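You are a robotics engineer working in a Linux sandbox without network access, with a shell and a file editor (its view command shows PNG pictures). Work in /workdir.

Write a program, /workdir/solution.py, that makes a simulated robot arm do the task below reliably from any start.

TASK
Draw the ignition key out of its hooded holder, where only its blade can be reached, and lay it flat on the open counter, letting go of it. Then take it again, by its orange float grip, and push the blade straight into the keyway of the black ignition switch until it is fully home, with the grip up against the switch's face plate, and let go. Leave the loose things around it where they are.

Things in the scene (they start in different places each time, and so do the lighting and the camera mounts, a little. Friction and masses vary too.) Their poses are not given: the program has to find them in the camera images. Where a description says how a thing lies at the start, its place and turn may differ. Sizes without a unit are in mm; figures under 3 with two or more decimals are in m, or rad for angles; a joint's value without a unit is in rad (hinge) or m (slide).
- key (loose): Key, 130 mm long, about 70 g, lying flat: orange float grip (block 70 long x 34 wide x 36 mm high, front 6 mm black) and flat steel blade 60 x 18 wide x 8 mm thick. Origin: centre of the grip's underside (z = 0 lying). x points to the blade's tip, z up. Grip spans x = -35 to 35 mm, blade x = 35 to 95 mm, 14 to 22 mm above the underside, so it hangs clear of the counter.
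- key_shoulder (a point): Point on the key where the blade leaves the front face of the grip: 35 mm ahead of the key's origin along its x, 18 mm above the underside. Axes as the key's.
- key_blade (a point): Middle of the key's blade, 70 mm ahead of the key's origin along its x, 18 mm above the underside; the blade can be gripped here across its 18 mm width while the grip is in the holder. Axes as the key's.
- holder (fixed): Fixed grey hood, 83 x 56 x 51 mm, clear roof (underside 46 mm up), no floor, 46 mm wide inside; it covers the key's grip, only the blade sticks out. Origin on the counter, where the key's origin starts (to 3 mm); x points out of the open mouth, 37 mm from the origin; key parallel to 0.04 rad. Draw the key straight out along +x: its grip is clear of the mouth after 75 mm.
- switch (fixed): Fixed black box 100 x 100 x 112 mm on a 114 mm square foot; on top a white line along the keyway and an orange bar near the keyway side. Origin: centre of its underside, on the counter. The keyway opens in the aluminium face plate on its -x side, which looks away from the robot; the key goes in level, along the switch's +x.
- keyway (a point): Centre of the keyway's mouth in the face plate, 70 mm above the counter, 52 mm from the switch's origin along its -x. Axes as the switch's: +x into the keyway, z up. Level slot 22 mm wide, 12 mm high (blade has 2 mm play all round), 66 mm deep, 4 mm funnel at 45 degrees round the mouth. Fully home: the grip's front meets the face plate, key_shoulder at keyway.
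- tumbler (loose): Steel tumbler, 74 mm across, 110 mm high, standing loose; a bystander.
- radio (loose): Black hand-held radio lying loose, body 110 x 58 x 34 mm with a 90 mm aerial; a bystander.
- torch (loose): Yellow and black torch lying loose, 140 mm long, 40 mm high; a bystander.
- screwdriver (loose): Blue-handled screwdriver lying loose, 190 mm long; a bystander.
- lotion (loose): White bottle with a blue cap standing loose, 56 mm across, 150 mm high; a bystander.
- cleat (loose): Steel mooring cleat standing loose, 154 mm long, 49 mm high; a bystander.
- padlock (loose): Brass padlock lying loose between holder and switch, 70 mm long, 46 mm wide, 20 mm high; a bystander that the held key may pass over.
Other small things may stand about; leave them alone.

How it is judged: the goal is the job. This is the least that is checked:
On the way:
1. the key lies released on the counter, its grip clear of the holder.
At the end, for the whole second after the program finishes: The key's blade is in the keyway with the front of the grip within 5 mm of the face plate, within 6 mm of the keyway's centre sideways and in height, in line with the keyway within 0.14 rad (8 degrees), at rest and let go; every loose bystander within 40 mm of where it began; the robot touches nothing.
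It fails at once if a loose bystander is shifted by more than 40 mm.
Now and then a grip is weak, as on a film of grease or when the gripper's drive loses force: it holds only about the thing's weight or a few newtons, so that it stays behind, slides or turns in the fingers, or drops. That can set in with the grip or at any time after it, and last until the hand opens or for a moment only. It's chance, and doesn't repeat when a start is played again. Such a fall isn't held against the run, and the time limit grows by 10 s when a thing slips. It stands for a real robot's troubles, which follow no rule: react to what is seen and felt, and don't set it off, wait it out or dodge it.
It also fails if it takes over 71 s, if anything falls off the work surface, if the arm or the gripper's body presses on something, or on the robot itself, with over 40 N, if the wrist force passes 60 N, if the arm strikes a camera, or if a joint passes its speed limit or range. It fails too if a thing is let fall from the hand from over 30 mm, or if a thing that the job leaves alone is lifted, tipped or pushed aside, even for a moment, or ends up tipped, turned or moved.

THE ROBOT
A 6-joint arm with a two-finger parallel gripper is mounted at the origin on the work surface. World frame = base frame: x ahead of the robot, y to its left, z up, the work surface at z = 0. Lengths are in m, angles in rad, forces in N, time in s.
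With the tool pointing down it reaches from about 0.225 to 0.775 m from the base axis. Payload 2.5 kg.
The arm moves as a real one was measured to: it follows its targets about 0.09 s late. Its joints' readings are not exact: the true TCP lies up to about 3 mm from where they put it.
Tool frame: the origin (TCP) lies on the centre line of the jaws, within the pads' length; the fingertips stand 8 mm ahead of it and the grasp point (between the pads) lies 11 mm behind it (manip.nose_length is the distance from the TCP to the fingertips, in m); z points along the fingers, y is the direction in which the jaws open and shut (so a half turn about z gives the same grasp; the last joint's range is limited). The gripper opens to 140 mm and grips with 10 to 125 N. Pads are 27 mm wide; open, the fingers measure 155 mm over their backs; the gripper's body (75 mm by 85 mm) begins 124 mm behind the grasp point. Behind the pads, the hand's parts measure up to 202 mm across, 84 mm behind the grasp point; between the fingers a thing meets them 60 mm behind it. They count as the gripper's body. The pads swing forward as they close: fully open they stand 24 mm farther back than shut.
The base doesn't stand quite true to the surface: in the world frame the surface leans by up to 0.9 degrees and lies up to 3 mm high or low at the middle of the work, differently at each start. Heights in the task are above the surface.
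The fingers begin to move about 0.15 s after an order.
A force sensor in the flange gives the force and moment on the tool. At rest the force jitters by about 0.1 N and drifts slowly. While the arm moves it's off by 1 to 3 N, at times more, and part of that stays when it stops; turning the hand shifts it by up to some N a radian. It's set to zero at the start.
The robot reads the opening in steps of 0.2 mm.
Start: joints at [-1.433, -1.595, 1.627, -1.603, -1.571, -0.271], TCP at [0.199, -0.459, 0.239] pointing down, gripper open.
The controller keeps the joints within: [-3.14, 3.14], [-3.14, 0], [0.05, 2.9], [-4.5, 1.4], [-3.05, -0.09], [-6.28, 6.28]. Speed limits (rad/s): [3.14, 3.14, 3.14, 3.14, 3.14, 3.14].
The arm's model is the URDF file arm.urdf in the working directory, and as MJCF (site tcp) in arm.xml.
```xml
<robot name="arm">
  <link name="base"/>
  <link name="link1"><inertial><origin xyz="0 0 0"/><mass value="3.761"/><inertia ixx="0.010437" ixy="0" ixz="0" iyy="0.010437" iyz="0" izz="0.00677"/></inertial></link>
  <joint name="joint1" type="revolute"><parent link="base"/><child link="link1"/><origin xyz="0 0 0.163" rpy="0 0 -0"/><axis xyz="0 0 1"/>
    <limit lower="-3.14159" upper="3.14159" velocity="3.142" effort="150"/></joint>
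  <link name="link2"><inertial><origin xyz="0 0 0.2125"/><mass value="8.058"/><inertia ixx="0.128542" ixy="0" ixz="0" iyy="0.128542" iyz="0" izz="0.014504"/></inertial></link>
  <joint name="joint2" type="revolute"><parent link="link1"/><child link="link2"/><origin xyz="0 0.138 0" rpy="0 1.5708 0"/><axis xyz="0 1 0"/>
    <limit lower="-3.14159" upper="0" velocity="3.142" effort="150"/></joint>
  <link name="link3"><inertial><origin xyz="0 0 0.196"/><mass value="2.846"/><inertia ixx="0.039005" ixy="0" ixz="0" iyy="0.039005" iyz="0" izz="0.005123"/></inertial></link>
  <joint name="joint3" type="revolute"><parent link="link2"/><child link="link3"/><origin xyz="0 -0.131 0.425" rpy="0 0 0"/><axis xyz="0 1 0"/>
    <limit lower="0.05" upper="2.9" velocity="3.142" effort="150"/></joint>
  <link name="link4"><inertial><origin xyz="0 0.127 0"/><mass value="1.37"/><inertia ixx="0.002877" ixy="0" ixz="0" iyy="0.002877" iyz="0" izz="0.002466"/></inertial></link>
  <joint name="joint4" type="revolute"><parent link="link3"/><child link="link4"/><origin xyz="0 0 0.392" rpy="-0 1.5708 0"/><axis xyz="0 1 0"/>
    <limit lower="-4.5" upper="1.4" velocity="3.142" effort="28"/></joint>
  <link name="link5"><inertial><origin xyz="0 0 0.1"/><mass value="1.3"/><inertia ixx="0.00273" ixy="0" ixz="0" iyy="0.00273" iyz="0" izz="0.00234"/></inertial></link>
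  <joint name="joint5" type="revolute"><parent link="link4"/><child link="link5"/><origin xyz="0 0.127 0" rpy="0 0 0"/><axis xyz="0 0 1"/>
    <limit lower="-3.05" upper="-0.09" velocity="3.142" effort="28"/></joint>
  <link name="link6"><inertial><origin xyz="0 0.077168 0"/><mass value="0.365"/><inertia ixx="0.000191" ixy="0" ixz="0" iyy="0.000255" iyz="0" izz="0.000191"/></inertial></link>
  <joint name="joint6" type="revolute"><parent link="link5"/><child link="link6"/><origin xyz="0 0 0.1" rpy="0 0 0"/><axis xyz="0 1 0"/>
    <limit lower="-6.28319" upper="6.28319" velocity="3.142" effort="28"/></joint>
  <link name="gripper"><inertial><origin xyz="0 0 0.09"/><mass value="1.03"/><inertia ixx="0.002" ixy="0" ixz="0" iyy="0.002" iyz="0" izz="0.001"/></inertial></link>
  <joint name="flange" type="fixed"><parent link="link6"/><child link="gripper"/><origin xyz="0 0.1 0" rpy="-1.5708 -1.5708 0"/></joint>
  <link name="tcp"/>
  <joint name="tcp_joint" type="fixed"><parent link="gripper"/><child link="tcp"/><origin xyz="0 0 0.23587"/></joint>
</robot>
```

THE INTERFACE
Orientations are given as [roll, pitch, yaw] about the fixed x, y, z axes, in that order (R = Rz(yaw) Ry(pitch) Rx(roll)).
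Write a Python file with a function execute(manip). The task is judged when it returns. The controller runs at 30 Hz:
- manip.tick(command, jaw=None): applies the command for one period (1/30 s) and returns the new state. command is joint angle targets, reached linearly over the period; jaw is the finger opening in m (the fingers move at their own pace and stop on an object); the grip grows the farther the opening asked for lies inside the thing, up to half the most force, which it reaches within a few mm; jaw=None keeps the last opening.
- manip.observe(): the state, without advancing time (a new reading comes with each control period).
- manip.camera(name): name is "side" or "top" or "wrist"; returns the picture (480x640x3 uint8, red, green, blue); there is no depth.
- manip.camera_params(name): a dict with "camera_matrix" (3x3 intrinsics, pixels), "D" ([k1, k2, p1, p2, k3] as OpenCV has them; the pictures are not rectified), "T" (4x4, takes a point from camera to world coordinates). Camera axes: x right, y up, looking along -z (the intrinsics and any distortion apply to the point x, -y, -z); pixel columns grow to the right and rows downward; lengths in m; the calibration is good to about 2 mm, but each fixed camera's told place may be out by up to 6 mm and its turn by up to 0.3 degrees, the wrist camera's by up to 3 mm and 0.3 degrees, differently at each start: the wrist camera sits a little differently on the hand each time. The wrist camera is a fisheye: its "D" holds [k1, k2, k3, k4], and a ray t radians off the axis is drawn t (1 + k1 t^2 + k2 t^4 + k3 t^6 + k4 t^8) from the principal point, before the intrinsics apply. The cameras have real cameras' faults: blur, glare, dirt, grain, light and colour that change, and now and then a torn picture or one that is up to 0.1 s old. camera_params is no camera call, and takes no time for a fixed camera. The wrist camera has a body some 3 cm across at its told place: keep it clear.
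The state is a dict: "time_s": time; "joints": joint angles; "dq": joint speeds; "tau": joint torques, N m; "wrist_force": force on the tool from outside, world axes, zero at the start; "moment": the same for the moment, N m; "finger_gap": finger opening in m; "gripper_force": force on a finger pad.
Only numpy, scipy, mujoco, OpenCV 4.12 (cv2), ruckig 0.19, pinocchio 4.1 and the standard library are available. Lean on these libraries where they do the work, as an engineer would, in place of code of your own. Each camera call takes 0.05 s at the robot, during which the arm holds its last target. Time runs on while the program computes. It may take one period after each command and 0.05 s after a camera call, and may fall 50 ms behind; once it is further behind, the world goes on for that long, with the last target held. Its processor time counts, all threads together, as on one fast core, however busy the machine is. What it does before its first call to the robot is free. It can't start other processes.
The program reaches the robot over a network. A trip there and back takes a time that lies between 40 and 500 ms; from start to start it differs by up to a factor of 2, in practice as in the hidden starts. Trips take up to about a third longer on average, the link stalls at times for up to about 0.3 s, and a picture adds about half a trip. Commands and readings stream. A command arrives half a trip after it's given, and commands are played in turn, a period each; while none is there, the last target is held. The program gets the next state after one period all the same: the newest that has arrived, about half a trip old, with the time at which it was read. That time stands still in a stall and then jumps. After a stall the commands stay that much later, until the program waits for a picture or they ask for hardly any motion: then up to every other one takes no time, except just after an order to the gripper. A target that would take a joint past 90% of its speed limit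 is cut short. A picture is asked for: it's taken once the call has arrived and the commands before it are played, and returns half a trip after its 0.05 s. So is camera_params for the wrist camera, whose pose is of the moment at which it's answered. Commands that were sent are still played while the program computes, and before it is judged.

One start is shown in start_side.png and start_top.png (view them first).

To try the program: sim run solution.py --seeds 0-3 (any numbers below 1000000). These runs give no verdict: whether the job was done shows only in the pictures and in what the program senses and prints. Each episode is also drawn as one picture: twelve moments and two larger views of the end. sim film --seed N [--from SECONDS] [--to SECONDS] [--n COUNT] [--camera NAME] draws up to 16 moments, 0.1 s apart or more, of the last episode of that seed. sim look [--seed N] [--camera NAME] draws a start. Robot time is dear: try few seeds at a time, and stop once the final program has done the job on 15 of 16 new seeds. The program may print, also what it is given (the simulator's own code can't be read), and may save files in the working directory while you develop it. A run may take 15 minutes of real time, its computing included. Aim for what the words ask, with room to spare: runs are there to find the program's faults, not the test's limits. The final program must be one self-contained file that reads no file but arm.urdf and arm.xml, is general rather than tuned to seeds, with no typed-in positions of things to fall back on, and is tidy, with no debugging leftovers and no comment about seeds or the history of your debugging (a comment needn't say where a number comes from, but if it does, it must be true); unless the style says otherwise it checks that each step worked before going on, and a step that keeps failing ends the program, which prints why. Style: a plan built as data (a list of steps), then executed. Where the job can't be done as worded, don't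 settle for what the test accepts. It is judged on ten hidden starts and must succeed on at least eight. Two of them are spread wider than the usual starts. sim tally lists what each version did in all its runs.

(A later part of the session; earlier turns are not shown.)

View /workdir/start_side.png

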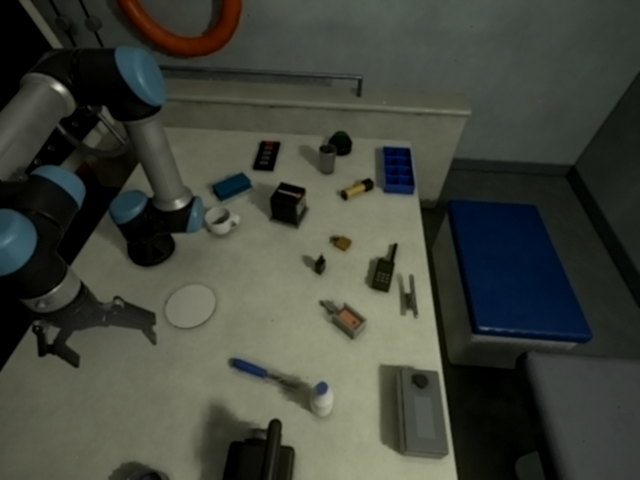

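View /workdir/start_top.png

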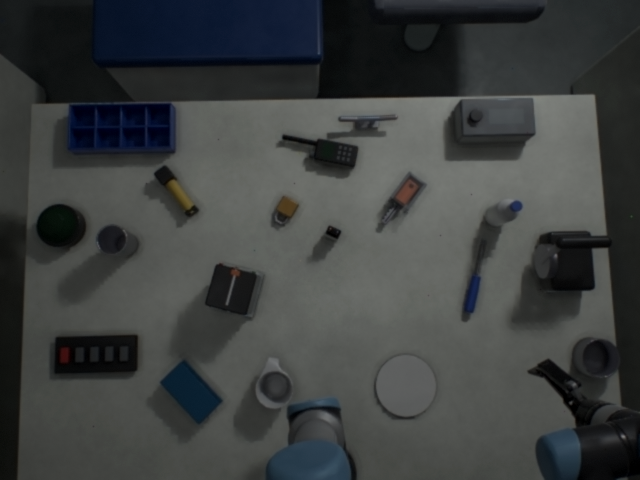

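```bash
cd /workdir && sim tally | tail -8; awk 'length>120' solution.py; wc -l solution.py; grep -n -i "seed\|debug\|dbg" solution.py; python -m pyflakes solution.py 2>&1 | head
```

```bash
cd /workdir && sed -n 1,600p solution.py
```

```bash
cd /workdir && sed -n 600,1200p solution.py
```

```text
version 16, dev.py: 1 runs, on seeds 50; peak wrist force 31 N, highest fall 14 mm, largest shift of a thing to be left alone 0 mm
version 17, dev2.py: 1 runs, on seeds 51; peak wrist force 10 N, highest fall 1 mm, largest shift of a thing to be left alone 0 mm
version 18, dev3.py: 2 runs, on seeds 35,52; peak wrist force 10 N, highest fall 36 mm, largest shift of a thing to be left alone 0 mm
version 19, dev.py: 1 runs, on seeds 50; peak wrist force 11 N, highest fall 17 mm, largest shift of a thing to be left alone 0 mm
version 20, dev2.py: 1 runs, on seeds 53; peak wrist force 10 N, highest fall 1 mm, largest shift of a thing to be left alone 0 mm
version 21, solution.py: 16 runs, on seeds 1000-1015; peak wrist force 26 N, highest fall 2 mm, largest shift of a thing to be left alone 116 mm
version 22, dev.py: 2 runs, on seeds 33,1013; peak wrist force 10 N, highest fall 1 mm, largest shift of a thing to be left alone 12 mm
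The program as it stands hasn't run.
1155 solution.py
```

```text
"""Draw the ignition key from its holder, lay it down, and push it home in the switch.

The job is the list PLAN at the end of the file. The fixed cameras say roughly where things
are; the wrist camera then measures key and switch alike, so most of its mounting error cancels.

Poses are 4x4 matrices in the world frame. The hand's pose has its origin at the TCP, z up the
fingers and x away from the wrist camera, so it is parallel to the key's when it grips the key.
"""
import itertools
from collections import Counter
from dataclasses import dataclass
from functools import cached_property, partial
from typing import Callable

import cv2
import mujoco
import numpy as np
from ruckig import InputParameter, Ruckig, Trajectory
from scipy import ndimage
from scipy.spatial.transform import Rotation

cv2.setNumThreads(1)

MM = 1e-3
PERIOD = 1 / 30
X, Y, Z = np.eye(3)
TOOL_TO_HAND = np.diag([-1.0, 1.0, -1.0, 1.0])

# Key, holder and switch, each in its own frame.
GRIP_WIDTH, GRIP_HEIGHT, BLADE_WIDTH, BLADE_LENGTH = 34 * MM, 36 * MM, 18 * MM, 60 * MM
SHOULDER = np.array([35, 0, 18]) * MM
TIP = SHOULDER + BLADE_LENGTH * X
KEY_TOP = GRIP_HEIGHT * Z
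HEEL = np.array([-35, 0, 0]) * MM
KEYWAY = np.array([-52, 0, 70]) * MM
KEYWAY_PLAY, FUNNEL = 2 * MM, 4 * MM
SWITCH_HEIGHT, SWITCH_FOOT = 112 * MM, 114 * MM
HOLDER_DEPTH, CLEAR_OF_HOLDER = 75 * MM, 80 * MM

# Where the TCP goes in the key's frame, and how wide the fingers are as they pass round it.
BLADE_GRASP, BLADE_JAW = np.array([63, 0, 16]) * MM, BLADE_WIDTH + 18 * MM
FLOAT_GRASP, FLOAT_JAW = np.array([0, 0, 16]) * MM, GRIP_WIDTH + 18 * MM
HIGH_GRASP = 12 * MM                  # how much higher a badly lying key is gripped

FIRM_GRIP = 15.0                      # N on a pad
PAD_GIVE = 0.037 * MM                 # loss of opening per N on a pad
PAD_GIVE_HIGH = 0.051 * MM            # the same with the higher grasp

JOINT_SPEED = 2.4                     # rad/s
CARRY_SPEED = 0.2                     # m/s
CRUISE = 0.17                         # TCP height at which the fingers clear everything
DRAW_LIFT = 2 * MM                    # the key is drawn out just clear of the counter
ROOF_PLAY = 4.5 * MM                  # further room under the roof that a tilted key may use
LOW_CARRY, HIGH_CARRY = 0.062, 0.13   # heights of the carried key's underside
STAND_OFF = 35 * MM                   # from the blade's tip to the face plate at the end of the route
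SELF_SUPPORTING = 48 * MM             # depth of blade at which the keyway alone holds the key
ROLL_OVER = 1.0                       # a key tilted so far off its side falls flat when let go

# The part of the counter that is searched and mapped: centre and half size.
COUNTER = (np.array([0.52, 0.0]), np.array([0.33, 0.55]))


class StepFailed(Exception):
    """A step found that it had not done its part."""


def require(condition, reason):
    if not condition:
        raise StepFailed(reason)


# ---------------------------------------------------------------------------- geometry

def pose(xyz=(0, 0, 0), yaw=0.0, pitch=0.0, roll=0.0):
    T = np.eye(4)
    T[:3, :3] = Rotation.from_euler("xyz", [roll, pitch, yaw]).as_matrix()
    T[:3, 3] = xyz
    return T


def apply(T, points):
    return np.asarray(points) @ T[:3, :3].T + T[:3, 3]


def relative(frame, T):
    return np.linalg.inv(frame) @ T


def yaw_of(T):
    return np.arctan2(T[1, 0], T[0, 0])


def wrap(angle):
    return (angle + np.pi) % (2 * np.pi) - np.pi


def levelled(T, about=(0, 0, 0)):
    """T turned upright about one of its own points."""
    return pose(apply(T, about), yaw_of(T)) @ pose(-np.asarray(about))


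def at_height(T, z):
    return pose([T[0, 3], T[1, 3], z], yaw_of(T))


def plane_grid(centre, half, z, step):
    x, y = np.meshgrid(*(np.arange(c - h, c + h, step) for c, h in zip(centre, half)), indexing="ij")
    return np.dstack([x, y, np.full_like(x, z)])


def within_reach(grid):
    """The grid's (x, y) places at which the hand can work pointing down."""
    xy = grid[..., :2].reshape(-1, 2)
    radius = np.linalg.norm(xy, axis=1)
    return xy[(radius > 0.33) & (radius < 0.73)]


def triangulate(pictures, points):
    """The point nearest to the rays from each picture's camera through its point."""
    eyes = np.array([picture.T[:3, 3] for picture in pictures])
    rays = (points - eyes) / np.linalg.norm(points - eyes, axis=1, keepdims=True)
    across = np.eye(3) - rays[:, :, None] * rays[:, None, :]
    return np.linalg.solve(across.sum(axis=0), np.einsum("nij,nj->i", across, eyes))


# ---------------------------------------------------------------------------- pictures

LIGHT, ORANGE = 0, 1


@dataclass
class Picture:
    rgb: np.ndarray
    lens: dict
    T: np.ndarray

    def project(self, points):
        """Pixels of world points."""
        c = ((points - self.T[:3, 3]) @ self.T[:3, :3]) * [1, -1, -1]
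        K, D = np.asarray(self.lens["camera_matrix"], float), np.asarray(self.lens["D"], float)
        if len(D) == 4:
            uv = cv2.fisheye.distortPoints((c[..., :2] / c[..., 2:]).reshape(-1, 1, 2), K, D)
        elif D.any():
            uv, _ = cv2.projectPoints(c.reshape(-1, 1, 3), np.zeros(3), np.zeros(3), K, D)
        else:
            uv = (c @ K.T)[..., :2] / c[..., 2:]
        return uv.reshape(*c.shape[:-1], 2)

    def sample(self, image, uv):
        return cv2.remap(image, uv.astype(np.float32), None, cv2.INTER_CUBIC, borderMode=cv2.BORDER_REPLICATE)

    @cached_property
    def balanced(self):
        """Colours as shares of the counter's, which fills the middle of every picture.

        The colour cast is taken from pixels that are not burnt out; those that are count as grey.
        """
        middle = self.rgb[130:300:2, 200:440:2].reshape(-1, 3).astype(np.float32) + 1
        light = middle.mean(axis=1)
        usable = (middle.max(axis=1) < 240) & (light > 0.5 * np.median(light))
        cast = np.median((middle / light[:, None])[usable], axis=0) if usable.sum() > 100 else np.ones(3)
        shares = self.rgb * (1 / (cast * np.median(light))).astype(np.float32)
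        burnt = np.maximum(self.rgb[..., 1], self.rgb[..., 2]) > 247
        shares[burnt] = shares[burnt].mean(axis=1, keepdims=True)
        return shares

    @cached_property
    def channels(self):
        """Lightness, and orangeness in a form that a shadow hardly changes."""
        light, warmth = cv2.split(cv2.transform(self.balanced, np.float32([[0.3, 0.59, 0.11], [1, -0.6, -0.4]])))
        return cv2.merge([light, 0.5 * np.tanh(2.5 * warmth / (light + 0.15))])

    def lightness(self, points):
        return self.sample(self.channels, self.project(points))[..., LIGHT]


@dataclass
class Patch:
    centre: np.ndarray
    axis: np.ndarray
    length: float   # mm
    width: float    # mm
    area: float     # mm2
    warmth: float


def orange_patches(picture, region, z):
    """Orange patches, taken to lie at height z, cut out in several ways to suit different light."""
    step = 2.5
    grid = plane_grid(*region, z, step * MM)
    flat = cv2.GaussianBlur(picture.sample(picture.balanced, picture.project(grid)), (0, 0), 1)
    r, g, b = np.moveaxis(flat, -1, 0)
    warmth = (r - 0.6 * g - 0.4 * b) * (g > b)
    hue = r - g > 0.48 * (r - b)
    bleached = (warmth > 0.045) & (r - g > 0.15 * (r - b)) & (b > 0.62 * r) & (r > 0.85)
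    shaded, lit, bright = (hue & (warmth > least) for least in (0.08 * (g + 0.15), 0.08, 0.2))
    for mask in (lit, shaded, bright, lit | bleached):
        labels, _ = ndimage.label(mask)
        for where in ndimage.value_indices(labels, ignore_value=0).values():
            points = grid[where]
            if len(points) > 20:
                spreads, axes = np.linalg.eigh(np.cov(points.T))
                width, length = np.sqrt(12 * np.abs(spreads[1:])) / MM
                yield Patch(points.mean(axis=0), axes[:, 2], length, width, len(points) * step ** 2,
                            warmth[where].max())


def spot_key(picture, region, z=0.0):
    """Rough pose of the key, or None: an oblong orange patch, dark at its front end and at the dot."""
    grips = [p for p in orange_patches(picture, region, z + GRIP_HEIGHT)
             if 45 < p.length < 95 and 22 < p.width < 58 and p.length > 1.2 * p.width
             and p.area > 0.8 * p.length * p.width]
    if not grips:
        return None
    grip = max(grips, key=lambda p: p.warmth)
    marks = np.array([np.arange(-23, -12, 2), np.arange(28, 39, 2)])[..., None] * MM
    ahead = min(grip.axis, -grip.axis, key=lambda a: picture.lightness(grip.centre + marks * a).min(axis=1).sum())
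    return pose(grip.centre - KEY_TOP + 3 * MM * ahead, np.arctan2(ahead[1], ahead[0]))


def spot_switch(picture, region):
    """Rough pose of the switch, or None: an orange bar from which a white line runs over black."""
    yaws = np.radians(np.arange(0, 360, 1.5))
    ahead = np.stack([np.cos(yaws), np.sin(yaws), 0 * yaws], axis=1)[:, None]
    best, found = 0.15, None
    for patch in orange_patches(picture, region, SWITCH_HEIGHT):
        if 150 < patch.area < 1000:
            bar = patch.centre
            line = bar + np.linspace(15, 75, 16)[:, None] * MM * ahead
            on, left, right = (picture.lightness(line + k * MM * np.cross(Z, ahead)) for k in (0, 12, -12))
            beside = np.maximum(left, right)
            contrast = np.mean((on - beside) / (on + beside + 0.1), axis=1)
            i = contrast.argmax()
            if contrast[i] > best:
                best, found = contrast[i], pose([*(bar + 40 * MM * ahead[i, 0])[:2], 0], yaws[i])
    return found


# Edge models, in mm in the thing's frame. An edge point is
# (place, direction along the edge, direction in which the channel rises, channel).

def straight_edge(a, b, rise, channel=LIGHT):
    length = np.linalg.norm(np.subtract(b, a))
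    along = np.subtract(b, a) / length
    return [(p, along, rise, channel) for p in np.linspace(a, b, max(2, int(length / 3)))]


def silhouette(eye, low, high, radius, inset):
    """The outline of a rounded box seen from eye: (end, end, outward, sum of face normals) per edge."""
    corners = np.array([np.add(low, radius), np.subtract(high, radius)])
    for axis, side in itertools.product(np.eye(3), itertools.product((-1, 1), repeat=2)):
        faces = side[0] * np.roll(axis, 1) + side[1] * np.roll(axis, 2)
        a = np.where(faces > 0, corners[1], corners[0]) + inset * axis
        b = np.where(faces + axis > 0, corners[1], corners[0]) - inset * axis
        out = np.cross(axis, eye - a)
        out *= np.sign(out @ faces) / np.linalg.norm(out)
        if np.all(out * faces >= 0):
            yield a + radius * out, b + radius * out, out, faces


def switch_edges(eye):
    """The top's outline, the white line, the orange bar and, from in front, the face plate."""
    edges = []
    for a, b, out, faces in silhouette(eye, (-50.3, -50.3, 0), (50.3, 50.3, 112), 3.5, 14):
        if faces[2] > 0:
            edges += straight_edge(a, b, out)[::2]
    top = 113.3
    edges += straight_edge((38, -1, top), (38, 1, top), -X)
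    for s in (-1, 1):
        edges += straight_edge((-30, 2.6 * s, top), (34, 2.6 * s, top), -s * Y)
        edges += straight_edge((-44, 10.2 * s, top), (-37, 10.2 * s, top), -s * Y)
        edges += straight_edge((-34, 6 * s, top), (-34, 8 * s, top), -X)
        if eye[0] < -130:
            edges += straight_edge((-52, 37.3 * s, 50), (-52, 37.3 * s, 84), -s * Y)
            edges += straight_edge((-51.5, -28, 70 + 24.2 * s), (-51.5, 28, 70 + 24.2 * s), -s * Z)
    return edges


def key_edges(eye, dot, groove):
    """The orange grip's outline and black front and, if in view, its dot and the blade's groove."""
    edges = straight_edge((27.6, -12, 36), (27.6, 12, 36), -X)
    for a, b, out, faces in silhouette(eye, (-34.7, -16.8, 0), (31, 16.8, 36), 3.5, 3):
        if faces[0] <= 0 and faces[2] != 0:
            edges += straight_edge(a, b, -out, ORANGE)
    if dot:
        ring = [np.cos(angle) * X + np.sin(angle) * Y for angle in np.arange(16) * np.pi / 8]
        edges += [([-20.6, 0, 36.2] + 5.4 * out, np.cross(Z, out), out, LIGHT) for out in ring]
    if groove:
        for s in (-1, 1):
            edges += straight_edge((52, 4 + 1.9 * s, 22), (84, 4 + 1.9 * s, 22), s * Y)
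    return edges


def key_model(face_up, blade_hidden=False):
    return partial(key_edges, dot=face_up, groove=face_up and not blade_hidden)


def find_edges(picture, T, model, reach):
    """Search up to reach pixels across each model edge: (point, pixel, normal, weight, channel)."""
    eye = apply(np.linalg.inv(T), picture.T[:3, 3]) / MM
    points, along, rise, channel = map(np.array, zip(*model(eye)))
    uv, uv_along, uv_rise = picture.project(apply(T, np.stack([points, points + along, points + rise]) * MM))
    tangent = (uv_along - uv) / np.linalg.norm(uv_along - uv, axis=1, keepdims=True)
    normal = tangent[:, ::-1] * [1, -1]
    normal *= np.sign(np.sum(normal * (uv_rise - uv), axis=1, keepdims=True))

    step, rows = 0.25, np.arange(len(points))
    offsets = np.arange(-reach - 1, reach + 1 + step / 2, step)
    across = uv[:, None] + offsets[:, None] * normal[:, None]
    profile = np.mean([picture.sample(picture.channels, across + k * tangent[:, None])
                       for k in (-0.7, 0, 0.7)], axis=0)[rows, :, channel]
    slope, offsets = profile[:, 6:] - profile[:, :-6], offsets[3:-3]
    before, here, after = slope[:, :-2], slope[:, 1:-1], slope[:, 2:]
    peaks = here * ((here > before) & (here >= after) & (here > 0.025))
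    i = np.argmax(peaks * np.exp(-0.5 * (offsets[1:-1] / reach) ** 2), axis=1)
    a, b, c = before[rows, i], here[rows, i], after[rows, i]
    offset = offsets[i + 1] + step * np.clip(0.5 * (a - c) / np.minimum(a - 2 * b + c, -1e-9), -1, 1)
    weight = np.clip(peaks[rows, i] / 0.06, 0, 1)
    return points * MM, uv + offset[:, None] * normal, normal, weight, channel


def fit_pose(pictures, guess, model, spread, reaches=(3.5, 2.5, 1.5, 1.5), twist_spread=1e-6):
    """Fit a thing's pose to the edges in some pictures.

    spread says how far the guess may be out (x, y, z, yaw, pitch, roll). Also fitted are how much
    each channel's edges bleed, the camera's twist and, per picture, the shift of the soft colour
    edges against the sharp lightness edges.
    Returns the pose, the twist, and the worst picture's share of edge points that agree.
    """
    spread = np.r_[spread, twist_spread, 0.3, 0.4, np.ones(2 * len(pictures))]
    p = np.zeros(len(spread))

    def placed(p):
        return guess @ pose(p[:3], *p[3:6])

    def twisted(p):
        turn = pose(yaw=p[6])
        return [Picture(picture.rgb, picture.lens, picture.T @ turn) for picture in pictures]

    def misfit(p, edges):
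        T, errors = placed(p), []
        for picture, shift, (points, pixels, normal, _, channel) in zip(twisted(p), p[9:].reshape(-1, 2), edges):
            gap = picture.project(apply(T, points)) - pixels + np.outer(channel == ORANGE, shift)
            errors.append(np.sum(gap * normal, axis=1) + p[7:9][channel])
        return np.concatenate(errors)

    for reach in reaches:
        edges = [find_edges(picture, placed(p), model, reach) for picture in pictures]
        weight = np.concatenate([e[3] for e in edges])
        error = misfit(p, edges)
        J = np.stack([misfit(p + 1e-5 * d, edges) - error for d in np.eye(len(p))], axis=1) / 1e-5
        change = np.zeros(len(p))
        for scale in np.geomspace(reach, 0.35, 10):
            JW = J.T * weight / (0.25 * (1 + ((error + J @ change) / scale) ** 2))
            change = -np.linalg.solve(JW @ J + np.diag(spread ** -2.0), JW @ error + p / spread ** 2)
        p += change
    agrees = (np.abs(error + J @ change) < 0.8) & (weight > 0.3)
    shares = [part.mean() for part in np.split(agrees, np.cumsum([len(e[0]) for e in edges])[:-1])]
    return placed(p), p[6], min(shares)


def best_fit(pictures, guesses, model, spread):
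    """Pose and share of agreeing edges from the first guess that fits well, or else the best."""
    best = None, -1
    for guess in guesses:
        T, _, share = fit_pose(pictures, guess, model, spread)
        if share > best[1]:
            best = T, share
        if share > 0.78:
            break
    return best


# ---------------------------------------------------------------------------- the counter

class CounterMap:
    """How far each place on the counter is from any thing, and from things that may be tall."""

    STEP = 4 * MM
    # Shapes seen from above, as circles in the key's frame: (x, y, radius).
    GRIPPED_KEY = np.array([[-20, 0, 23], [0, 0, 28], [22, 0, 22], [55, 0, 14], [84, 0, 14]]) * MM
    GRIPPED_BLADE = np.array([[63, 0, 22], [84, 0, 14]]) * MM
    LEANING_HAND = np.array([[0, 55, 30], [0, 110, 40], [0, 170, 40]]) * MM

    def __init__(self, top, side, switch, holder):
        floor, level = (plane_grid(*COUNTER, z, self.STEP) for z in (0.015, LOW_CARRY - 0.005))
        self.corner = floor[0, 0, :2]
        top_things, top_yellow, top_thin = self._masks(top)
        side_things = cv2.dilate(self._masks(side)[0], np.ones((5, 5), np.uint8))

        def seen(picture, mask, grid):
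            return picture.sample(mask, picture.project(grid)) > 127

        def within(T, low, high):
            xy = apply(np.linalg.inv(T), floor)[..., :2]
            return np.all((xy > np.multiply(low, MM)) & (xy < np.multiply(high, MM)), axis=-1)

        half = SWITCH_FOOT / MM / 2
        box = within(switch, (-half, -half), (half, half))
        # Close round switch, holder and blade the pictures show only these and their shadows.
        known = within(switch, (-75, -70), (70, 70)) | within(holder, (-60, -40), (45, 40))
        known |= within(holder, (0, -34), (115, 34)) | within(holder, (0, -22), (130, 22))
        # A tall thing hides the counter from both cameras; the yellow torch and padlock are low.
        tall = seen(top, top_things, level) & seen(side, side_things, level) & ~seen(top, top_yellow, level)
        tall = ndimage.binary_opening(tall & ~known, np.ones((3, 3)))
        things = seen(top, top_things | top_thin, floor) & ~known | box | within(holder, (-46, -28), (37, 28))
        self.to_thing = ndimage.distance_transform_edt(~things, self.STEP)
        self.to_tall = ndimage.distance_transform_edt(~(tall | box), self.STEP)

    @staticmethod
    def _masks(picture):
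        """What is coloured or darker than the counter round it, what is yellow, and what is thin."""
        counter = cv2.resize(cv2.medianBlur(picture.rgb[::4, ::4].copy(), 31), picture.rgb.shape[1::-1])
        r, g, b = cv2.split(cv2.GaussianBlur(picture.rgb, (0, 0), 1) / (counter + np.float32(1)))
        thing = (g < 0.62) | (np.abs(r - b) > 0.15)
        yellow = ndimage.binary_dilation(g - b > 0.12, np.ones((5, 5)))
        lines, _ = ndimage.label(cv2.morphologyEx(g, cv2.MORPH_BLACKHAT, np.ones((7, 7))) > 0.1)
        thin = (lines > 0) & (np.bincount(lines.ravel())[lines] > 25)
        return [mask.astype(np.uint8) * 255 for mask in (thing, yellow, thin)]

    def room(self, distances, xy, yaw, circles=GRIPPED_KEY):
        """Free space round a key at xy and yaw; both may be arrays."""
        ahead = np.stack([np.cos(yaw), np.sin(yaw)], axis=-1)[..., None, :]
        centres = xy[..., None, :] + circles[:, :1] * ahead + circles[:, 1:2] * ahead[..., ::-1] * [-1, 1]
        cells = np.rint((centres - self.corner) / self.STEP).astype(int)
        i, j = np.moveaxis(np.clip(cells, 0, np.subtract(distances.shape, 1)), -1, 0)
        return np.min(distances[i, j] - circles[:, 2], axis=-1)

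    def is_free(self, key, margin, circles=GRIPPED_KEY):
        return self.room(self.to_thing, key[:2, 3], yaw_of(key), circles) > margin

    def free_place(self, near, yaw, circles=GRIPPED_KEY):
        """The nearest place with room for a shape: what it costs to use, and the key's pose there."""
        xy = within_reach(plane_grid(near[:2, 3], (0.3, 0.3), 0, 0.01))
        room = self.room(self.to_thing, xy, yaw, circles)
        cost = np.linalg.norm(xy - near[:2, 3], axis=1) + 30 * np.maximum(0.022 - room, 0)
        return cost.min(), pose([*xy[cost.argmin()], 0], yaw)

    def route(self, start, goal):
        """A way from start to goal with at most two corners: key poses, and the height to keep.

        It keeps low and off the bystanders where it can, so that a key that slips does little
        harm. The key turns on the first leg.
        """
        a, b, yaw = start[:2, 3], goal[:2, 3], yaw_of(goal)
        corners = np.vstack([b, within_reach(plane_grid((a + b) / 2, np.abs(b - a) / 2 + [0.13, 0.04], 0, 0.04))])
        share = np.linspace(0, 1, 25)

        def leg(p, q, turn=0.0):
            """Cost of straight legs, and whether they can be made low."""
            xy = p[..., None, :] + share[:, None] * (q - p)[..., None, :]
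            yaws = yaw - turn * (1 - share)
            length = np.linalg.norm(q - p, axis=-1)
            over_things = np.clip(1 - self.room(self.to_thing, xy, yaws) / 0.02, 0, 2).mean(axis=-1)
            tall_room = self.room(self.to_tall, xy, yaws)
            near_tall = np.clip(1 - tall_room / 0.04, 0, 2).mean(axis=-1)
            cost = length * (1 + over_things + 2 * near_tall) + 0.08 * (length > 0)
            return cost, tall_room.min(axis=-1) > 0.015

        first = leg(a, corners, wrap(yaw - yaw_of(start)))
        second, last = leg(corners[:, None], corners[None]), leg(corners, b)
        low = first[1][:, None] & second[1] & last[1]
        cost = first[0][:, None] + second[0] + last[0] + 0.6 * ~low
        i, j = np.unravel_index(cost.argmin(), cost.shape)
        stops = [k for k, _ in itertools.groupby((i, j, 0))]
        return [start] + [pose([*corners[k], 0], yaw) for k in stops], LOW_CARRY if low[i, j] else HIGH_CARRY


# ---------------------------------------------------------------------------- the robot

class Robot:
    def __init__(self, manip):
        self.manip = manip
        self.model = mujoco.MjModel.from_xml_path("arm.xml")
        self.data = mujoco.MjData(self.model)
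        self.state = manip.observe()
        self.q = np.array(self.state["joints"], float)
        self.lenses = {name: manip.camera_params(name) for name in ("top", "side", "wrist")}
        self.camera_mount = relative(self.hand, np.asarray(self.lenses["wrist"]["T"]))
        self.force_zero = np.zeros(3)
        self.jaw = self.state["finger_gap"]   # the opening last ordered
        self.grip_held = False                # the pads have pressed firmly ever since they closed

    def forward(self, q):
        self.data.qpos[:] = q
        mujoco.mj_kinematics(self.model, self.data)
        T = np.eye(4)
        T[:3, :3], T[:3, 3] = self.data.site("tcp").xmat.reshape(3, 3), self.data.site("tcp").xpos
        return T @ TOOL_TO_HAND

    def inverse(self, T):
        q, J = self.q.copy(), np.zeros((6, 6))
        for _ in range(20):
            now = self.forward(q)
            error = np.r_[T[:3, 3] - now[:3, 3], cv2.Rodrigues(T[:3, :3] @ now[:3, :3].T)[0].ravel()]
            if np.abs(error).max() < 2e-5:
                break
            mujoco.mj_comPos(self.model, self.data)
            mujoco.mj_jacSite(self.model, self.data, J[:3], J[3:], self.model.site("tcp").id)
            q += np.linalg.solve(J.T @ J + 1e-6 * np.eye(6), J.T @ error)
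        low, high = self.model.jnt_range.T
        reached = np.abs(error).max() < 1e-3 and np.abs(q - self.q).max() < 0.5
        require(reached and np.all((q > low + 0.03) & (q < high - 0.03)), "the arm cannot get there")
        return q

    @property
    def hand(self):
        """The hand's pose as last read."""
        return self.forward(self.state["joints"])

    @property
    def target(self):
        """The hand's pose as last ordered."""
        return self.forward(self.q)

    @property
    def force(self):
        return self.state["wrist_force"] - self.force_zero

    def tick(self, jaw=None):
        self.state = self.manip.tick(self.q, jaw)
        self.jaw = self.jaw if jaw is None else jaw
        self.grip_held &= self.state["gripper_force"] > FIRM_GRIP

    def settle(self):
        """Wait until the arm has been seen to stand still for a few readings."""
        still = set()
        for _ in range(45):
            self.tick()
            lag = np.abs(self.state["joints"] - self.q).max()
            if lag < 6e-4 or (lag < 0.01 and np.abs(self.state["dq"]).max() < 0.004):
                still.add(self.state["time_s"])
                if len(still) >= 3:
                    return
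            else:
                still.clear()

    def zero_force(self):
        self.force_zero = np.array(self.state["wrist_force"])

    def move(self, goal, speed=0.5, jaw=None, stop=None):
        """Move the hand in a straight line; returns False if stop() cut the move short.

        In a slow move with a stop condition the orders wait for the readings, so that a stalled
        link adds little overshoot.
        """
        start = self.target
        shift = goal[:3, 3] - start[:3, 3]
        turn = Rotation.from_matrix(goal[:3, :3] @ start[:3, :3].T).as_rotvec()
        length = max(np.linalg.norm(shift), 0.35 * np.linalg.norm(turn), 1e-6)
        limits, profile = InputParameter(1), Trajectory(1)
        limits.target_position, limits.max_velocity = [length], [speed]
        limits.max_acceleration, limits.max_jerk = [1.2 if stop else 2.0], [15.0]
        Ruckig(1).calculate(limits, profile)
        for t in np.arange(PERIOD, profile.duration + PERIOD, PERIOD):
            share = profile.at_time(min(t, profile.duration))[0][0] / length
            T = np.eye(4)
            T[:3, :3] = cv2.Rodrigues(share * turn)[0] @ start[:3, :3]
            T[:3, 3] = start[:3, 3] + share * shift
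            q = self.inverse(T)
            while (excess := np.abs(q - self.q).max() / (JOINT_SPEED * PERIOD)) > 1:
                self.q = self.q + (q - self.q) / np.ceil(excess)
                self.tick(jaw)
            self.q = q
            for _ in range(20):
                self.tick(jaw)
                if stop and stop():
                    return False
                lead = np.linalg.norm(T[:3, 3] - self.hand[:3, 3])
                if not stop or speed > 0.1 or lead < 0.25 * speed + 1.5 * MM:
                    break
        return True

    def feel(self, goal, speed, limit, stop=lambda: False):
        """Move until the force passes limit, then stand; returns that force as a tuple, or None."""
        def touching():
            return np.linalg.norm(self.force) > limit
        self.move(goal, speed, stop=lambda: touching() or stop())
        if not touching():
            return None
        force = tuple(self.force)
        self.move(self.hand, 0.1)
        self.settle()
        return force

    def travel(self, goal, jaw=None):
        """Go to goal's place at cruising height, rising first."""
        if self.target[2, 3] < CRUISE - 0.01:
            self.move(at_height(self.target, CRUISE))
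        self.move(at_height(goal, CRUISE), jaw=jaw)

    def set_jaw(self, opening):
        """Order an opening and wait until the fingers have reached it or closed on something."""
        start, gaps = self.state["time_s"], {}
        for _ in range(60):
            self.tick(opening)
            now, gap = self.state["time_s"], self.state["finger_gap"]
            gaps[now] = gap
            recent = [g for t, g in gaps.items() if t > now - 0.1]
            stopped = len(recent) > 2 and np.ptp(recent) < 0.3 * MM
```

```text
            stopped = len(recent) > 2 and np.ptp(recent) < 0.3 * MM
            if abs(gap - opening) < 0.5 * MM or (stopped and now > start + 0.55):
                return

    def grip_went_weak(self):
        return not self.grip_held

    def hand_is_empty(self):
        return self.state["gripper_force"] < 0.3 and self.state["finger_gap"] < self.jaw + 0.5 * MM

    def look(self, camera="wrist"):
        self.settle()
        rgb = self.manip.camera(camera)
        self.state = self.manip.observe()
        T = self.hand @ self.camera_mount if camera == "wrist" else np.array(self.lenses[camera]["T"])
        return Picture(rgb, self.lenses[camera], T)


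# ---------------------------------------------------------------------------- the steps

# How far a pose may be out before a fit: x, y, z, yaw, pitch, roll.
ROUGH = (8 * MM, 8 * MM, 6 * MM, 0.1, 0.006, 0.006)
ASKEW = (8 * MM, 8 * MM, 8 * MM, 0.1, 0.15, 0.1)
ON_COUNTER = (8 * MM, 8 * MM, 0.5 * MM, 0.1, 0.006, 0.006)
IN_JAWS = (3 * MM, 4 * MM, 0.2 * MM, 0.008, 0.001, 0.001)
SLIPPED = (10 * MM, 1 * MM, 3 * MM, 0.008, 0.05, 0.001)
IN_KEYWAY = (20 * MM, 2 * MM, 1.5 * MM, 0.04, 0.02, 0.02)


class Job:
    """The steps, their remedies, and what they have learnt so far."""

    def __init__(self, robot):
        self.robot = robot
        self.overview = None       # pictures from the top and side cameras
        self.counter = None        # CounterMap
        self.switch = None
        self.holder = None
        self.key = None            # where the key was last seen or left
        self.key_views = []        # the pictures in which it was measured there
        self.face_up = True        # its dot and groove are on top
        self.key_in_hand = None    # the gripped key's pose in the hand's frame
        self.draw_path = []        # hand poses that lead out of the holder
        self.grip_picture = None   # taken just after gripping the float
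        self.fell = False          # the key has dropped, and may not lie flat
        self.gripped_high = False  # by HIGH_GRASP
        self.felt_home = False     # the grip has been felt to meet the face plate

    # ---- helpers

    def hand_for(self, key):
        return key @ np.linalg.inv(self.key_in_hand)

    def held_key(self):
        return self.robot.target @ self.key_in_hand

    def key_at_depth(self, depth):
        """The key's pose on the keyway's axis with so much of the blade inside."""
        return self.switch @ pose(KEYWAY - TIP + depth * X)

    def key_hanging_at(self, depth):
        """The same for a key that is let go, and tips back as far as the keyway's play allows."""
        held = np.clip(depth, 0.03, BLADE_LENGTH) - FUNNEL
        pivot = KEYWAY + FUNNEL * X - KEYWAY_PLAY * Z
        return self.switch @ pose(pivot, pitch=-2 * KEYWAY_PLAY / held) @ pose(held * X - TIP)

    def tip_in_keyway(self, key):
        """The blade's tip in the keyway's frame: depth, sideways, height."""
        return apply(relative(self.switch, key), TIP) - KEYWAY

    def is_in_keyway(self, key):
        depth, aside, height = self.tip_in_keyway(key)
        return depth > 0.035 and abs(aside) < 0.008 and abs(height) < 0.025

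    def counter_height(self, T):
        """The counter's height under T, from its heights at the holder and at the switch."""
        a, b = self.holder[:3, 3], self.switch[:3, 3]
        share = (T[:2, 3] - a[:2]) @ (b - a)[:2] / np.sum((b - a)[:2] ** 2)
        return a[2] + np.clip(share, 0, 1) * (b - a)[2]

    def descend(self, hand, jaw):
        """Lower the fingers to a pose, gently at the end."""
        robot = self.robot
        robot.move(hand @ pose(0.05 * Z), 0.3, jaw)
        robot.settle()
        robot.zero_force()
        blocked = robot.feel(hand @ pose(5 * MM * Z), 0.04 if self.fell else 0.08, 8) or robot.feel(hand, 0.02, 8)
        require(not blocked, "the fingers met something on the way down")

    def close_on(self, width):
        """Close the fingers; a grip that feels weak is taken afresh."""
        robot = self.robot
        for _ in range(3):
            robot.set_jaw(width - 6 * MM)
            gap = robot.state["finger_gap"]
            require(width - 5 * MM < gap < width + 3 * MM, f"the fingers closed to {gap / MM:.1f} mm")
            robot.grip_held = robot.state["gripper_force"] > FIRM_GRIP
            if robot.grip_held:
                return
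            print("The grip feels weak: taking it afresh.")
            self.open_from(width)
        raise StepFailed("the grip stays weak")

    def open_from(self, width):
        self.robot.set_jaw(width + 14 * MM)
        require(self.robot.state["finger_gap"] > width + 8 * MM, "the fingers did not open")

    def slide(self, goals, axis, speed, limit, stop):
        """Move the hand through goals, giving way to forces across axis; returns False if blocked."""
        robot, given, tries = self.robot, np.zeros(3), 0
        for goal in goals:
            while force := robot.feel(pose(given) @ goal, speed, limit, stop):
                aside = force - np.dot(force, axis) * axis
                tries += 1
                if tries > 5 or np.linalg.norm(aside) < max(1.0, 0.2 * np.linalg.norm(force)):
                    return False
                step = 1.5 * MM * aside / np.linalg.norm(aside)
                given += step
                robot.move(pose(step) @ robot.target, 0.02)
                robot.settle()
            if stop():
                break
        return True

    def push(self, distance, speed, limit, stop):
        """Slide the key along the keyway's axis."""
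        axis = self.switch[:3, 0]
        return self.slide([pose(distance * axis) @ self.robot.target], axis, speed, limit, stop)

    def carry_to(self, goal, stop):
        """Take the held key to above goal; returns False if stop() cut the way short."""
        start = levelled(self.held_key())
        keys, height = self.counter.route(start, goal)
        z = max(self.counter_height(start), self.counter_height(goal)) + height
        keys = [at_height(key, z) for key in keys]
        if start[2, 3] > z + 0.01:
            keys = [at_height(key, start[2, 3]) for key in keys]
        return all(self.robot.move(self.hand_for(key), CARRY_SPEED, stop=stop) for key in keys)

    def fit_key(self, views, guesses):
        """Set self.key from pictures. After a fall, also see which side is up and if it lies level."""
        if self.fell:
            marked, bare = (best_fit(views, guesses, key_model(face_up), ASKEW) for face_up in (True, False))
            self.face_up = marked[1] > max(bare[1] - 0.15, 0.6)
            key, share = marked if self.face_up else bare
            level = abs(key[2, 3] - self.counter_height(key)) < 4 * MM and key[2, 2] > np.cos(0.08)
            if level or (key[2, 2] > np.cos(0.25) and self.counter.is_free(key, 0)):
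                guesses, self.fell = [at_height(levelled(key, KEY_TOP), self.counter_height(key))], False
        if not self.fell:
            key, share = best_fit(views, guesses, key_model(self.face_up), ROUGH if self.face_up else ON_COUNTER)
            key = levelled(key, KEY_TOP)
        require(share > 0.55, f"only {share:.0%} of the key's edges fit")
        self.key, self.key_views = key, views

    def seen_in_hand(self, picture):
        """The key's pose in the hand's frame, and the share of its edges that agree."""
        from_hand = Picture(picture.rgb, picture.lens, self.robot.camera_mount)
        guesses = [self.key_in_hand @ pose(-slid * MM * X) for slid in (0, 8, 16, 24)]
        return best_fit([from_hand], guesses, key_model(self.face_up, blade_hidden=True), SLIPPED)

    # ---- finding and measuring

    def scan_counter(self, spot):
        """Look over each half of the counter with the wrist camera until spot finds its thing."""
        (x, y), (half_x, half_y) = COUNTER
        for side in sorted((-1, 1), key=lambda s: -s * self.robot.target[1, 3]):
            self.robot.travel(pose((x - 0.3 * half_x, y + 0.35 * side * half_y, 0), np.pi))
            found = spot(self.robot.look(), COUNTER)
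            if found is not None:
                return found
        return None

    def survey(self):
        self.overview = top, _ = [self.robot.look(camera) for camera in ("top", "side")]
        self.key, self.switch = spot_key(top, COUNTER), spot_switch(top, COUNTER)
        if self.key is None:
            self.key = self.scan_counter(spot_key)
        require(self.key is not None, "the key is nowhere to be seen")
        if self.switch is None:
            self.search_for_switch()

    def measure_switch(self):
        robot, views = self.robot, []
        for place in ((0.06, -0.08, 0), (-0.09, 0, 0), (0.06, 0.08, 0)):
            robot.travel(self.switch @ pose(place))
            views.append(robot.look())
        region = (self.switch[:2, 3], (0.1, 0.1))
        guess = spot_switch(views[0], region)
        require(guess is not None, "the wrist camera does not show the switch")
        switch, twist, share = fit_pose(views, guess, switch_edges, ROUGH, (6, 4, 2.5, 1.5, 1.5), 0.008)
        require(share > 0.55, f"only {share:.0%} of the switch's edges fit")
        self.switch = levelled(switch, KEYWAY)
        robot.camera_mount = robot.camera_mount @ pose(yaw=twist)
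        top = self.overview[0]
        from_top = spot_switch(top, region)
        if from_top is not None:
            top.T = pose([*(self.switch - from_top)[:2, 3], 0]) @ top.T

    def measure_key(self):
        """Measure the key with the hand in line with it; again if it proves to point the other way."""
        expected = yaw_of(self.key)
        self.view_key_from_two_sides()
        if abs(wrap(yaw_of(self.key) - expected)) > np.pi / 2:
            self.view_key_from_two_sides()

    def view_key_from_two_sides(self):
        robot, views, sightings = self.robot, [], []
        rough = levelled(self.key)
        places = [rough @ pose((0.06, y, 0)) for y in (-0.08, 0.08)]
        for place in sorted(places, key=lambda T: np.linalg.norm((T - robot.target)[:2, 3])):
            robot.travel(place, FLOAT_JAW)
            views.append(robot.look())
            sightings.append(spot_key(views[-1], (rough[:2, 3], (0.12, 0.12)), rough[2, 3]))
            require(sightings[-1] is not None, "the key is not where it was expected")
        tops = np.array([apply(key, KEY_TOP) for key in sightings])
        guess = pose(tops.mean(axis=0) - KEY_TOP, yaw_of(sightings[-1]))
        raised = pose(triangulate(views, tops) - KEY_TOP, yaw_of(guess))
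        turned = guess @ pose(-6 * MM * X, np.pi)
        beside = [guess @ pose(y * MM * Y) for y in (5, -5)]
        leaning = [raised @ pose(KEY_TOP, pitch=pitch) @ pose(-KEY_TOP) for pitch in (-0.5, 0.3) if self.fell]
        self.fit_key(views, [guess, raised, *leaning, *beside, turned])

    def map_counter(self):
        self.holder = self.key
        self.counter = CounterMap(*self.overview, self.switch, self.holder)

    def check_key_is_out(self):
        key = relative(self.holder, self.key)
        x, y, z = key[:3, 3]
        inside = -0.01 < x < CLEAR_OF_HOLDER and abs(y) < 0.02 and z < 0.02 and key[0, 0] > 0.9
        require(not inside, f"the key is drawn out by only {x / MM:.0f} mm")

    def check_key_is_loose(self):
        require(not self.is_in_keyway(self.key), "the key was left hanging in the keyway")

    # ---- out of the holder

    def reach_for(self, grasp, jaw):
        """Stop above the grasp, refine the key's pose with one more picture, and go down."""
        robot = self.robot
        above = levelled(self.key) @ pose(grasp + 0.05 * Z)
        robot.travel(above, jaw)
        robot.move(above, 0.3)
        self.fit_key(self.key_views + [robot.look()], [self.key])
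        # A key that may have to be turned over, or that rests on something, is gripped higher up.
        self.gripped_high = self.fell or not self.face_up
        self.descend(self.key @ pose(grasp + self.gripped_high * HIGH_GRASP * Z), jaw)
        self.key_in_hand = relative(robot.target, self.key)

    def grip_blade(self):
        self.reach_for(BLADE_GRASP, BLADE_JAW)
        self.close_on(BLADE_WIDTH)

    def clear_stroke(self):
        """The longest draw with nothing in its way or where it ends, or None."""
        for stroke, margin in ((0.105, 0.015), (0.095, 0.01), (0.086, 0.003)):
            way = [self.holder @ pose(d * X) for d in np.linspace(0.03, stroke, 8)]
            if all(self.counter.is_free(key, margin, CounterMap.GRIPPED_BLADE) for key in way):
                return stroke
        return None

    def way_out(self):
        """Key poses that lead out of the holder.

        If something lies in the way, the key tips up about its heel as far as the roof allows,
        so that blade and fingers pass over it.
        """
        drawn = relative(self.holder, self.key)[0, 3]

        def at(stroke, tilt):
            shift = pose((stroke - drawn) * self.holder[:3, 0] + DRAW_LIFT * Z)
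            return shift @ self.key @ pose(HEEL, pitch=-tilt) @ pose(-HEEL)
        stroke = self.clear_stroke()
        if stroke:
            return [at(drawn, 0), at(stroke, 0)]
        strokes = [drawn] + [d for d in (0.025, 0.045, 0.06, 0.095) if d > drawn + 5 * MM]
        return [at(d, ROOF_PLAY / max(HOLDER_DEPTH - d, 0.015)) for d in strokes]

    def draw_key(self):
        robot = self.robot
        self.draw_path = [self.hand_for(key) for key in self.way_out()]
        robot.move(self.draw_path[0], 0.05)
        robot.settle()
        robot.zero_force()
        free = self.slide(self.draw_path[1:], self.holder[:3, 0], 0.08, 7, robot.grip_went_weak)
        require(free, "the key sticks in the holder")
        require(robot.grip_held, "the grip on the blade went weak")

    def lay_key_on_free_counter(self):
        robot = self.robot
        if self.clear_stroke() is None:
            key = levelled(self.held_key(), HEEL)
            shape = np.vstack([CounterMap.GRIPPED_KEY, CounterMap.GRIPPED_BLADE])
            _, place = self.counter.free_place(key, yaw_of(key), shape)
            self.key[2, 3] = place[2, 3] = self.counter_height(place)
            if self.carry_to(place, robot.hand_is_empty):
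                robot.settle()
                robot.zero_force()
                robot.feel(self.hand_for(pose(8 * MM * Z) @ place), 0.06, 15, robot.hand_is_empty)
            self.fell = not robot.grip_held
        self.lay_key_down()

    def lay_key_down(self):
        robot = self.robot
        robot.settle()
        robot.zero_force()
        self.key = at_height(self.held_key(), self.key[2, 3])
        for above, speed in ((3 * MM, 0.02), (-2 * MM, 0.006)):
            goal = self.hand_for(pose(above * Z) @ self.key)
            if robot.hand_is_empty() or (goal[2, 3] < robot.target[2, 3] and robot.feel(goal, speed, 2.5)):
                break
        self.open_from(BLADE_WIDTH)

    # ---- into the keyway

    def grip_float(self):
        self.reach_for(FLOAT_GRASP, FLOAT_JAW)
        self.close_on(GRIP_WIDTH)

    def locate_key_in_hand(self):
        """The jaws have centred the key, so seeing it there shows the camera's sideways error."""
        robot = self.robot
        self.grip_picture = robot.look()
        guesses = [robot.hand @ self.key_in_hand @ pose(aside * MM * Y) for aside in (0, 3, -3)]
        key, share = best_fit([self.grip_picture], guesses, key_model(self.face_up), IN_JAWS)
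        require(share > 0.45, "the key is not seen between the fingers")
        require(robot.grip_held, "the grip went weak")
        self.key_in_hand = pose(apply(relative(robot.hand, key), KEY_TOP) - KEY_TOP)

    def check_blade_is_flat(self):
        """The grip is 2 mm higher than wide, so the opening tells if the key is on its side."""
        state, give = self.robot.state, PAD_GIVE_HIGH if self.gripped_high else PAD_GIVE
        width = state["finger_gap"] + give * state["gripper_force"]
        require(width < (GRIP_WIDTH + GRIP_HEIGHT) / 2, "the key is on its side")

    def carry_key(self):
        robot, ready = self.robot, self.key_at_depth(-STAND_OFF)
        require(not self.fell, "the key lies askew and must be laid flat first")
        arrived = (self.carry_to(ready, robot.grip_went_weak)
                   and robot.move(self.hand_for(ready), CARRY_SPEED, stop=robot.grip_went_weak)
                   and robot.move(self.hand_for(self.key_at_depth(-0.012)), 0.15, stop=robot.grip_went_weak))
        require(arrived, "the grip went weak on the way")

    def check_key_in_hand(self):
        now, share = self.seen_in_hand(self.robot.look())
        before, _ = self.seen_in_hand(self.grip_picture)
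        moved = np.linalg.norm(apply(now, TIP) - apply(before, TIP))
        require(self.robot.grip_held, "the grip went weak")
        require(share > 0.4 and moved < 6 * MM, f"the key's tip has moved {moved / MM:.0f} mm in the hand")

    def enter_keyway(self):
        """Feed the tip into the mouth; if it meets the face plate, try beside that place."""
        robot = self.robot
        robot.zero_force()
        for aside in (0 * Z, Z, -Z, Y, -Y):
            robot.move(self.hand_for(self.key_at_depth(-5 * MM) @ pose(6 * MM * aside)), 0.03)
            entered = self.push(12 * MM, 0.01, 3.5, robot.grip_went_weak)
            require(robot.grip_held, "the grip went weak at the keyway")
            if entered:
                return
            print("The blade met the face plate: trying beside it.")
            robot.move(pose(-6 * MM * self.switch[:3, 0]) @ robot.target, 0.03)
        raise StepFailed("the blade does not find the keyway")

    def push_key_home(self):
        """The keyway now bears the blade, so the push goes on as long as the key is in the hand."""
        robot, axis = self.robot, self.switch[:3, 0]
        to_go = BLADE_LENGTH - self.tip_in_keyway(self.held_key())[0]
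        free = self.push(max(to_go - 5 * MM, 0), 0.035, 5, robot.hand_is_empty)
        require(free, "the blade jams in the keyway")
        robot.zero_force()
        met_plate = robot.feel(pose(10 * MM * axis) @ robot.target, 0.006, 5, robot.hand_is_empty)
        require(not robot.hand_is_empty(), "the key slid out of the fingers")
        self.felt_home = bool(met_plate)

    def let_go(self):
        robot = self.robot
        if not (robot.grip_held and self.felt_home):
            key, share = self.seen_in_hand(robot.look())
            require(share > 0.45 and self.tip_in_keyway(robot.hand @ key)[0] > SELF_SUPPORTING,
                    "the key is not deep enough to be let go")
        self.open_from(GRIP_WIDTH)
        robot.move(robot.target @ pose((-4 * MM, 0, 0.04)), 0.2)

    def see_key_in_keyway(self):
        robot, home = self.robot, self.key_hanging_at(BLADE_LENGTH)
        robot.travel(levelled(home) @ pose(0.05 * X), FLOAT_JAW)
        picture = robot.look()
        rough = spot_key(picture, (home[:2, 3], (0.12, 0.12)), home[2, 3])
        require(rough is not None, "the key is not seen at the switch")
        depth = BLADE_LENGTH + relative(home, rough)[0, 3]
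        guesses = [self.key_hanging_at(depth + shift * MM) for shift in (0, 6, -6)]
        key, share = best_fit([picture], guesses, key_model(self.face_up, blade_hidden=True), IN_KEYWAY)
        require(share > 0.5 and self.is_in_keyway(key), "the key is not seen in the keyway")
        self.key = key

    def check_key_is_home(self):
        short = BLADE_LENGTH - self.tip_in_keyway(self.key)[0]
        require(short < (5 if self.felt_home else 3.5) * MM, f"the key stands {short / MM:.0f} mm short of home")

    # ---- remedies

    def search_for_switch(self):
        self.switch = self.scan_counter(spot_switch)
        require(self.switch is not None, "the switch is nowhere to be seen")

    def search_for_key(self):
        """Look for a key that got away: round the hand first, then over the whole counter."""
        robot = self.robot
        robot.travel(levelled(robot.target) @ pose(0.06 * X), FLOAT_JAW)
        key = spot_key(robot.look(), (robot.hand[:2, 3], (0.25, 0.25)))
        if key is None:
            key = self.scan_counter(spot_key)
        require(key is not None, "the key is nowhere to be seen")
        self.key, self.fell = key, self.holder is not None

    def release_blade(self):
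        self.open_from(BLADE_WIDTH)

    def abandon_draw(self):
        """Lay the key down where it is or, if things lie in the way, back where it was."""
        robot, axis = self.robot, self.holder[:3, 0]
        if self.clear_stroke() is None:
            passed = [hand for hand in self.draw_path if (hand - robot.target)[:3, 3] @ axis < 0]
            self.slide(passed[::-1], axis, 0.06, 10, robot.hand_is_empty)
        self.lay_key_down()

    def release_float(self):
        self.open_from(GRIP_WIDTH)

    def regrip_float(self):
        self.open_from(GRIP_WIDTH)
        self.close_on(GRIP_WIDTH)

    def put_key_back(self):
        """Set the key down on the nearest free counter, or look for it if it drops."""
        robot, empty = self.robot, self.robot.hand_is_empty
        depth, aside, height = self.tip_in_keyway(self.held_key())
        if depth > -STAND_OFF and np.hypot(aside, height) < 0.015 and not empty():
            robot.move(pose(-(depth + STAND_OFF) * self.switch[:3, 0]) @ robot.target, 0.1, stop=empty)
        key = self.held_key()
        _, place = self.counter.free_place(key, yaw_of(key))
        place[2, 3] = self.counter_height(place)
        if np.linalg.norm((place - key)[:2, 3]) > 5 * MM and not empty():
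            self.carry_to(place, empty)
        robot.settle()
        robot.zero_force()
        # Held lightly at the end, a key that has slid or turned can give way on the counter.
        light = GRIP_WIDTH - 0.7 * MM
        for above, speed, jaw in ((28 * MM, 0.06, None), (4 * MM, 0.02, light), (-2 * MM, 0.01, light)):
            if empty():
                break
            robot.tick(jaw)
            if robot.feel(self.hand_for(pose(above * Z) @ place), speed, 7 if jaw else 20, empty):
                break
        dropped = empty()
        self.open_from(GRIP_WIDTH)
        self.key = place
        if dropped:
            self.search_for_key()

    def roll_key_flat(self):
        """Lean the hand over on free counter, stand the key on its edge and let it tip flat."""
        robot, counter, yaw = self.robot, self.counter, yaw_of(self.switch)
        options = []
        for side in (-1, 1):
            shape = np.vstack([counter.GRIPPED_KEY, counter.LEANING_HAND * [1, side, 1]])
            options.append((*counter.free_place(self.held_key(), yaw, shape), side))
        _, place, side = min(options, key=lambda option: option[0])
        place[2, 3] = self.counter_height(place)
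        middle = (GRIP_HEIGHT * np.sin(ROLL_OVER) + GRIP_WIDTH * np.cos(ROLL_OVER)) / 2
        on_edge = place @ pose(middle * Z, roll=-side * ROLL_OVER) @ pose(-GRIP_WIDTH / 2 * Z)
        over = self.hand_for(pose(8 * MM * Z) @ on_edge)
        if self.carry_to(place, robot.grip_went_weak) and robot.move(over, 0.25, stop=robot.grip_went_weak):
            robot.settle()
            robot.zero_force()
            robot.feel(pose(-13 * MM * Z) @ over, 0.01, 3)
            robot.set_jaw(GRIP_HEIGHT + 5 * MM)
            robot.move(robot.target @ pose(0.05 * Z), 0.08)
            self.key, self.fell = place, True
        else:
            robot.move(levelled(robot.target), 0.25)
            self.put_key_back()

    def regrip_in_keyway(self):
        """Take the hanging key by its float again and bring it level."""
        robot = self.robot
        depth = self.tip_in_keyway(self.key)[0]
        grasp = self.key @ pose(FLOAT_GRASP - self.key_in_hand[1, 3] * Y)
        robot.travel(grasp, FLOAT_JAW)
        self.descend(grasp, FLOAT_JAW)
        self.key_in_hand = relative(robot.target, self.key)
        self.close_on(GRIP_WIDTH)
        robot.move(self.hand_for(self.key_at_depth(depth)), 0.08)
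        robot.settle()


# ---------------------------------------------------------------------------- the plan

@dataclass(frozen=True)
class Step:
    name: str
    action: Callable
    remedy: Callable = None   # done after a failure
    resume: str = None        # the step to go on from after that; by default the same one
    tries: int = 4


MEASURE_AGAIN = "measure the key where it lies"

PLAN = [
    Step("survey the counter", Job.survey),
    Step("measure the switch", Job.measure_switch, Job.search_for_switch),
    Step("measure the key in the holder", Job.measure_key, Job.search_for_key),
    Step("map the counter", Job.map_counter),
    Step("grip the blade", Job.grip_blade, Job.release_blade, MEASURE_AGAIN),
    Step("draw the key out", Job.draw_key, Job.abandon_draw, MEASURE_AGAIN),
    Step("lay the key down", Job.lay_key_on_free_counter),
    Step(MEASURE_AGAIN, Job.measure_key, Job.search_for_key),
    Step("check that it is out of the holder", Job.check_key_is_out, resume="grip the blade"),
    Step("check that it is not in the keyway", Job.check_key_is_loose, resume="see the key in the keyway"),
    Step("grip the float", Job.grip_float, Job.release_float, MEASURE_AGAIN),
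    Step("locate the key in the hand", Job.locate_key_in_hand, Job.regrip_float),
    Step("check that the blade is flat", Job.check_blade_is_flat, Job.roll_key_flat, MEASURE_AGAIN),
    Step("carry the key to the switch", Job.carry_key, Job.put_key_back, MEASURE_AGAIN),
    Step("check the key in the hand", Job.check_key_in_hand, Job.put_key_back, MEASURE_AGAIN),
    Step("enter the keyway", Job.enter_keyway, Job.put_key_back, MEASURE_AGAIN),
    Step("check that it did not slide back", Job.check_key_in_hand, Job.put_key_back, MEASURE_AGAIN),
    Step("push the key home", Job.push_key_home, Job.put_key_back, MEASURE_AGAIN),
    Step("let go", Job.let_go, Job.put_key_back, MEASURE_AGAIN),
    Step("see the key in the keyway", Job.see_key_in_keyway, Job.search_for_key, MEASURE_AGAIN),
    Step("check that the key is home", Job.check_key_is_home, Job.regrip_in_keyway, "push the key home"),
]


def execute(manip):
    job = Job(Robot(manip))
    names = [step.name for step in PLAN]
    failures, index = Counter(), 0
    while index < len(PLAN):
        step = PLAN[index]
        try:
            step.action(job)
            index += 1
        except StepFailed as failure:
            failures[step.name] += 1
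            print(f"{job.robot.state['time_s']:.1f} s, {step.name}: {failure}")
            try:
                if step.remedy:
                    step.remedy(job)
                require(failures[step.name] < step.tries, f"it failed {step.tries} times, last because {failure}")
            except StepFailed as reason:
                print(f"Giving up on '{step.name}': {reason}")
                return
            index = names.index(step.resume or step.name)
    print(f"The key is home after {job.robot.state['time_s']:.1f} s.")
```

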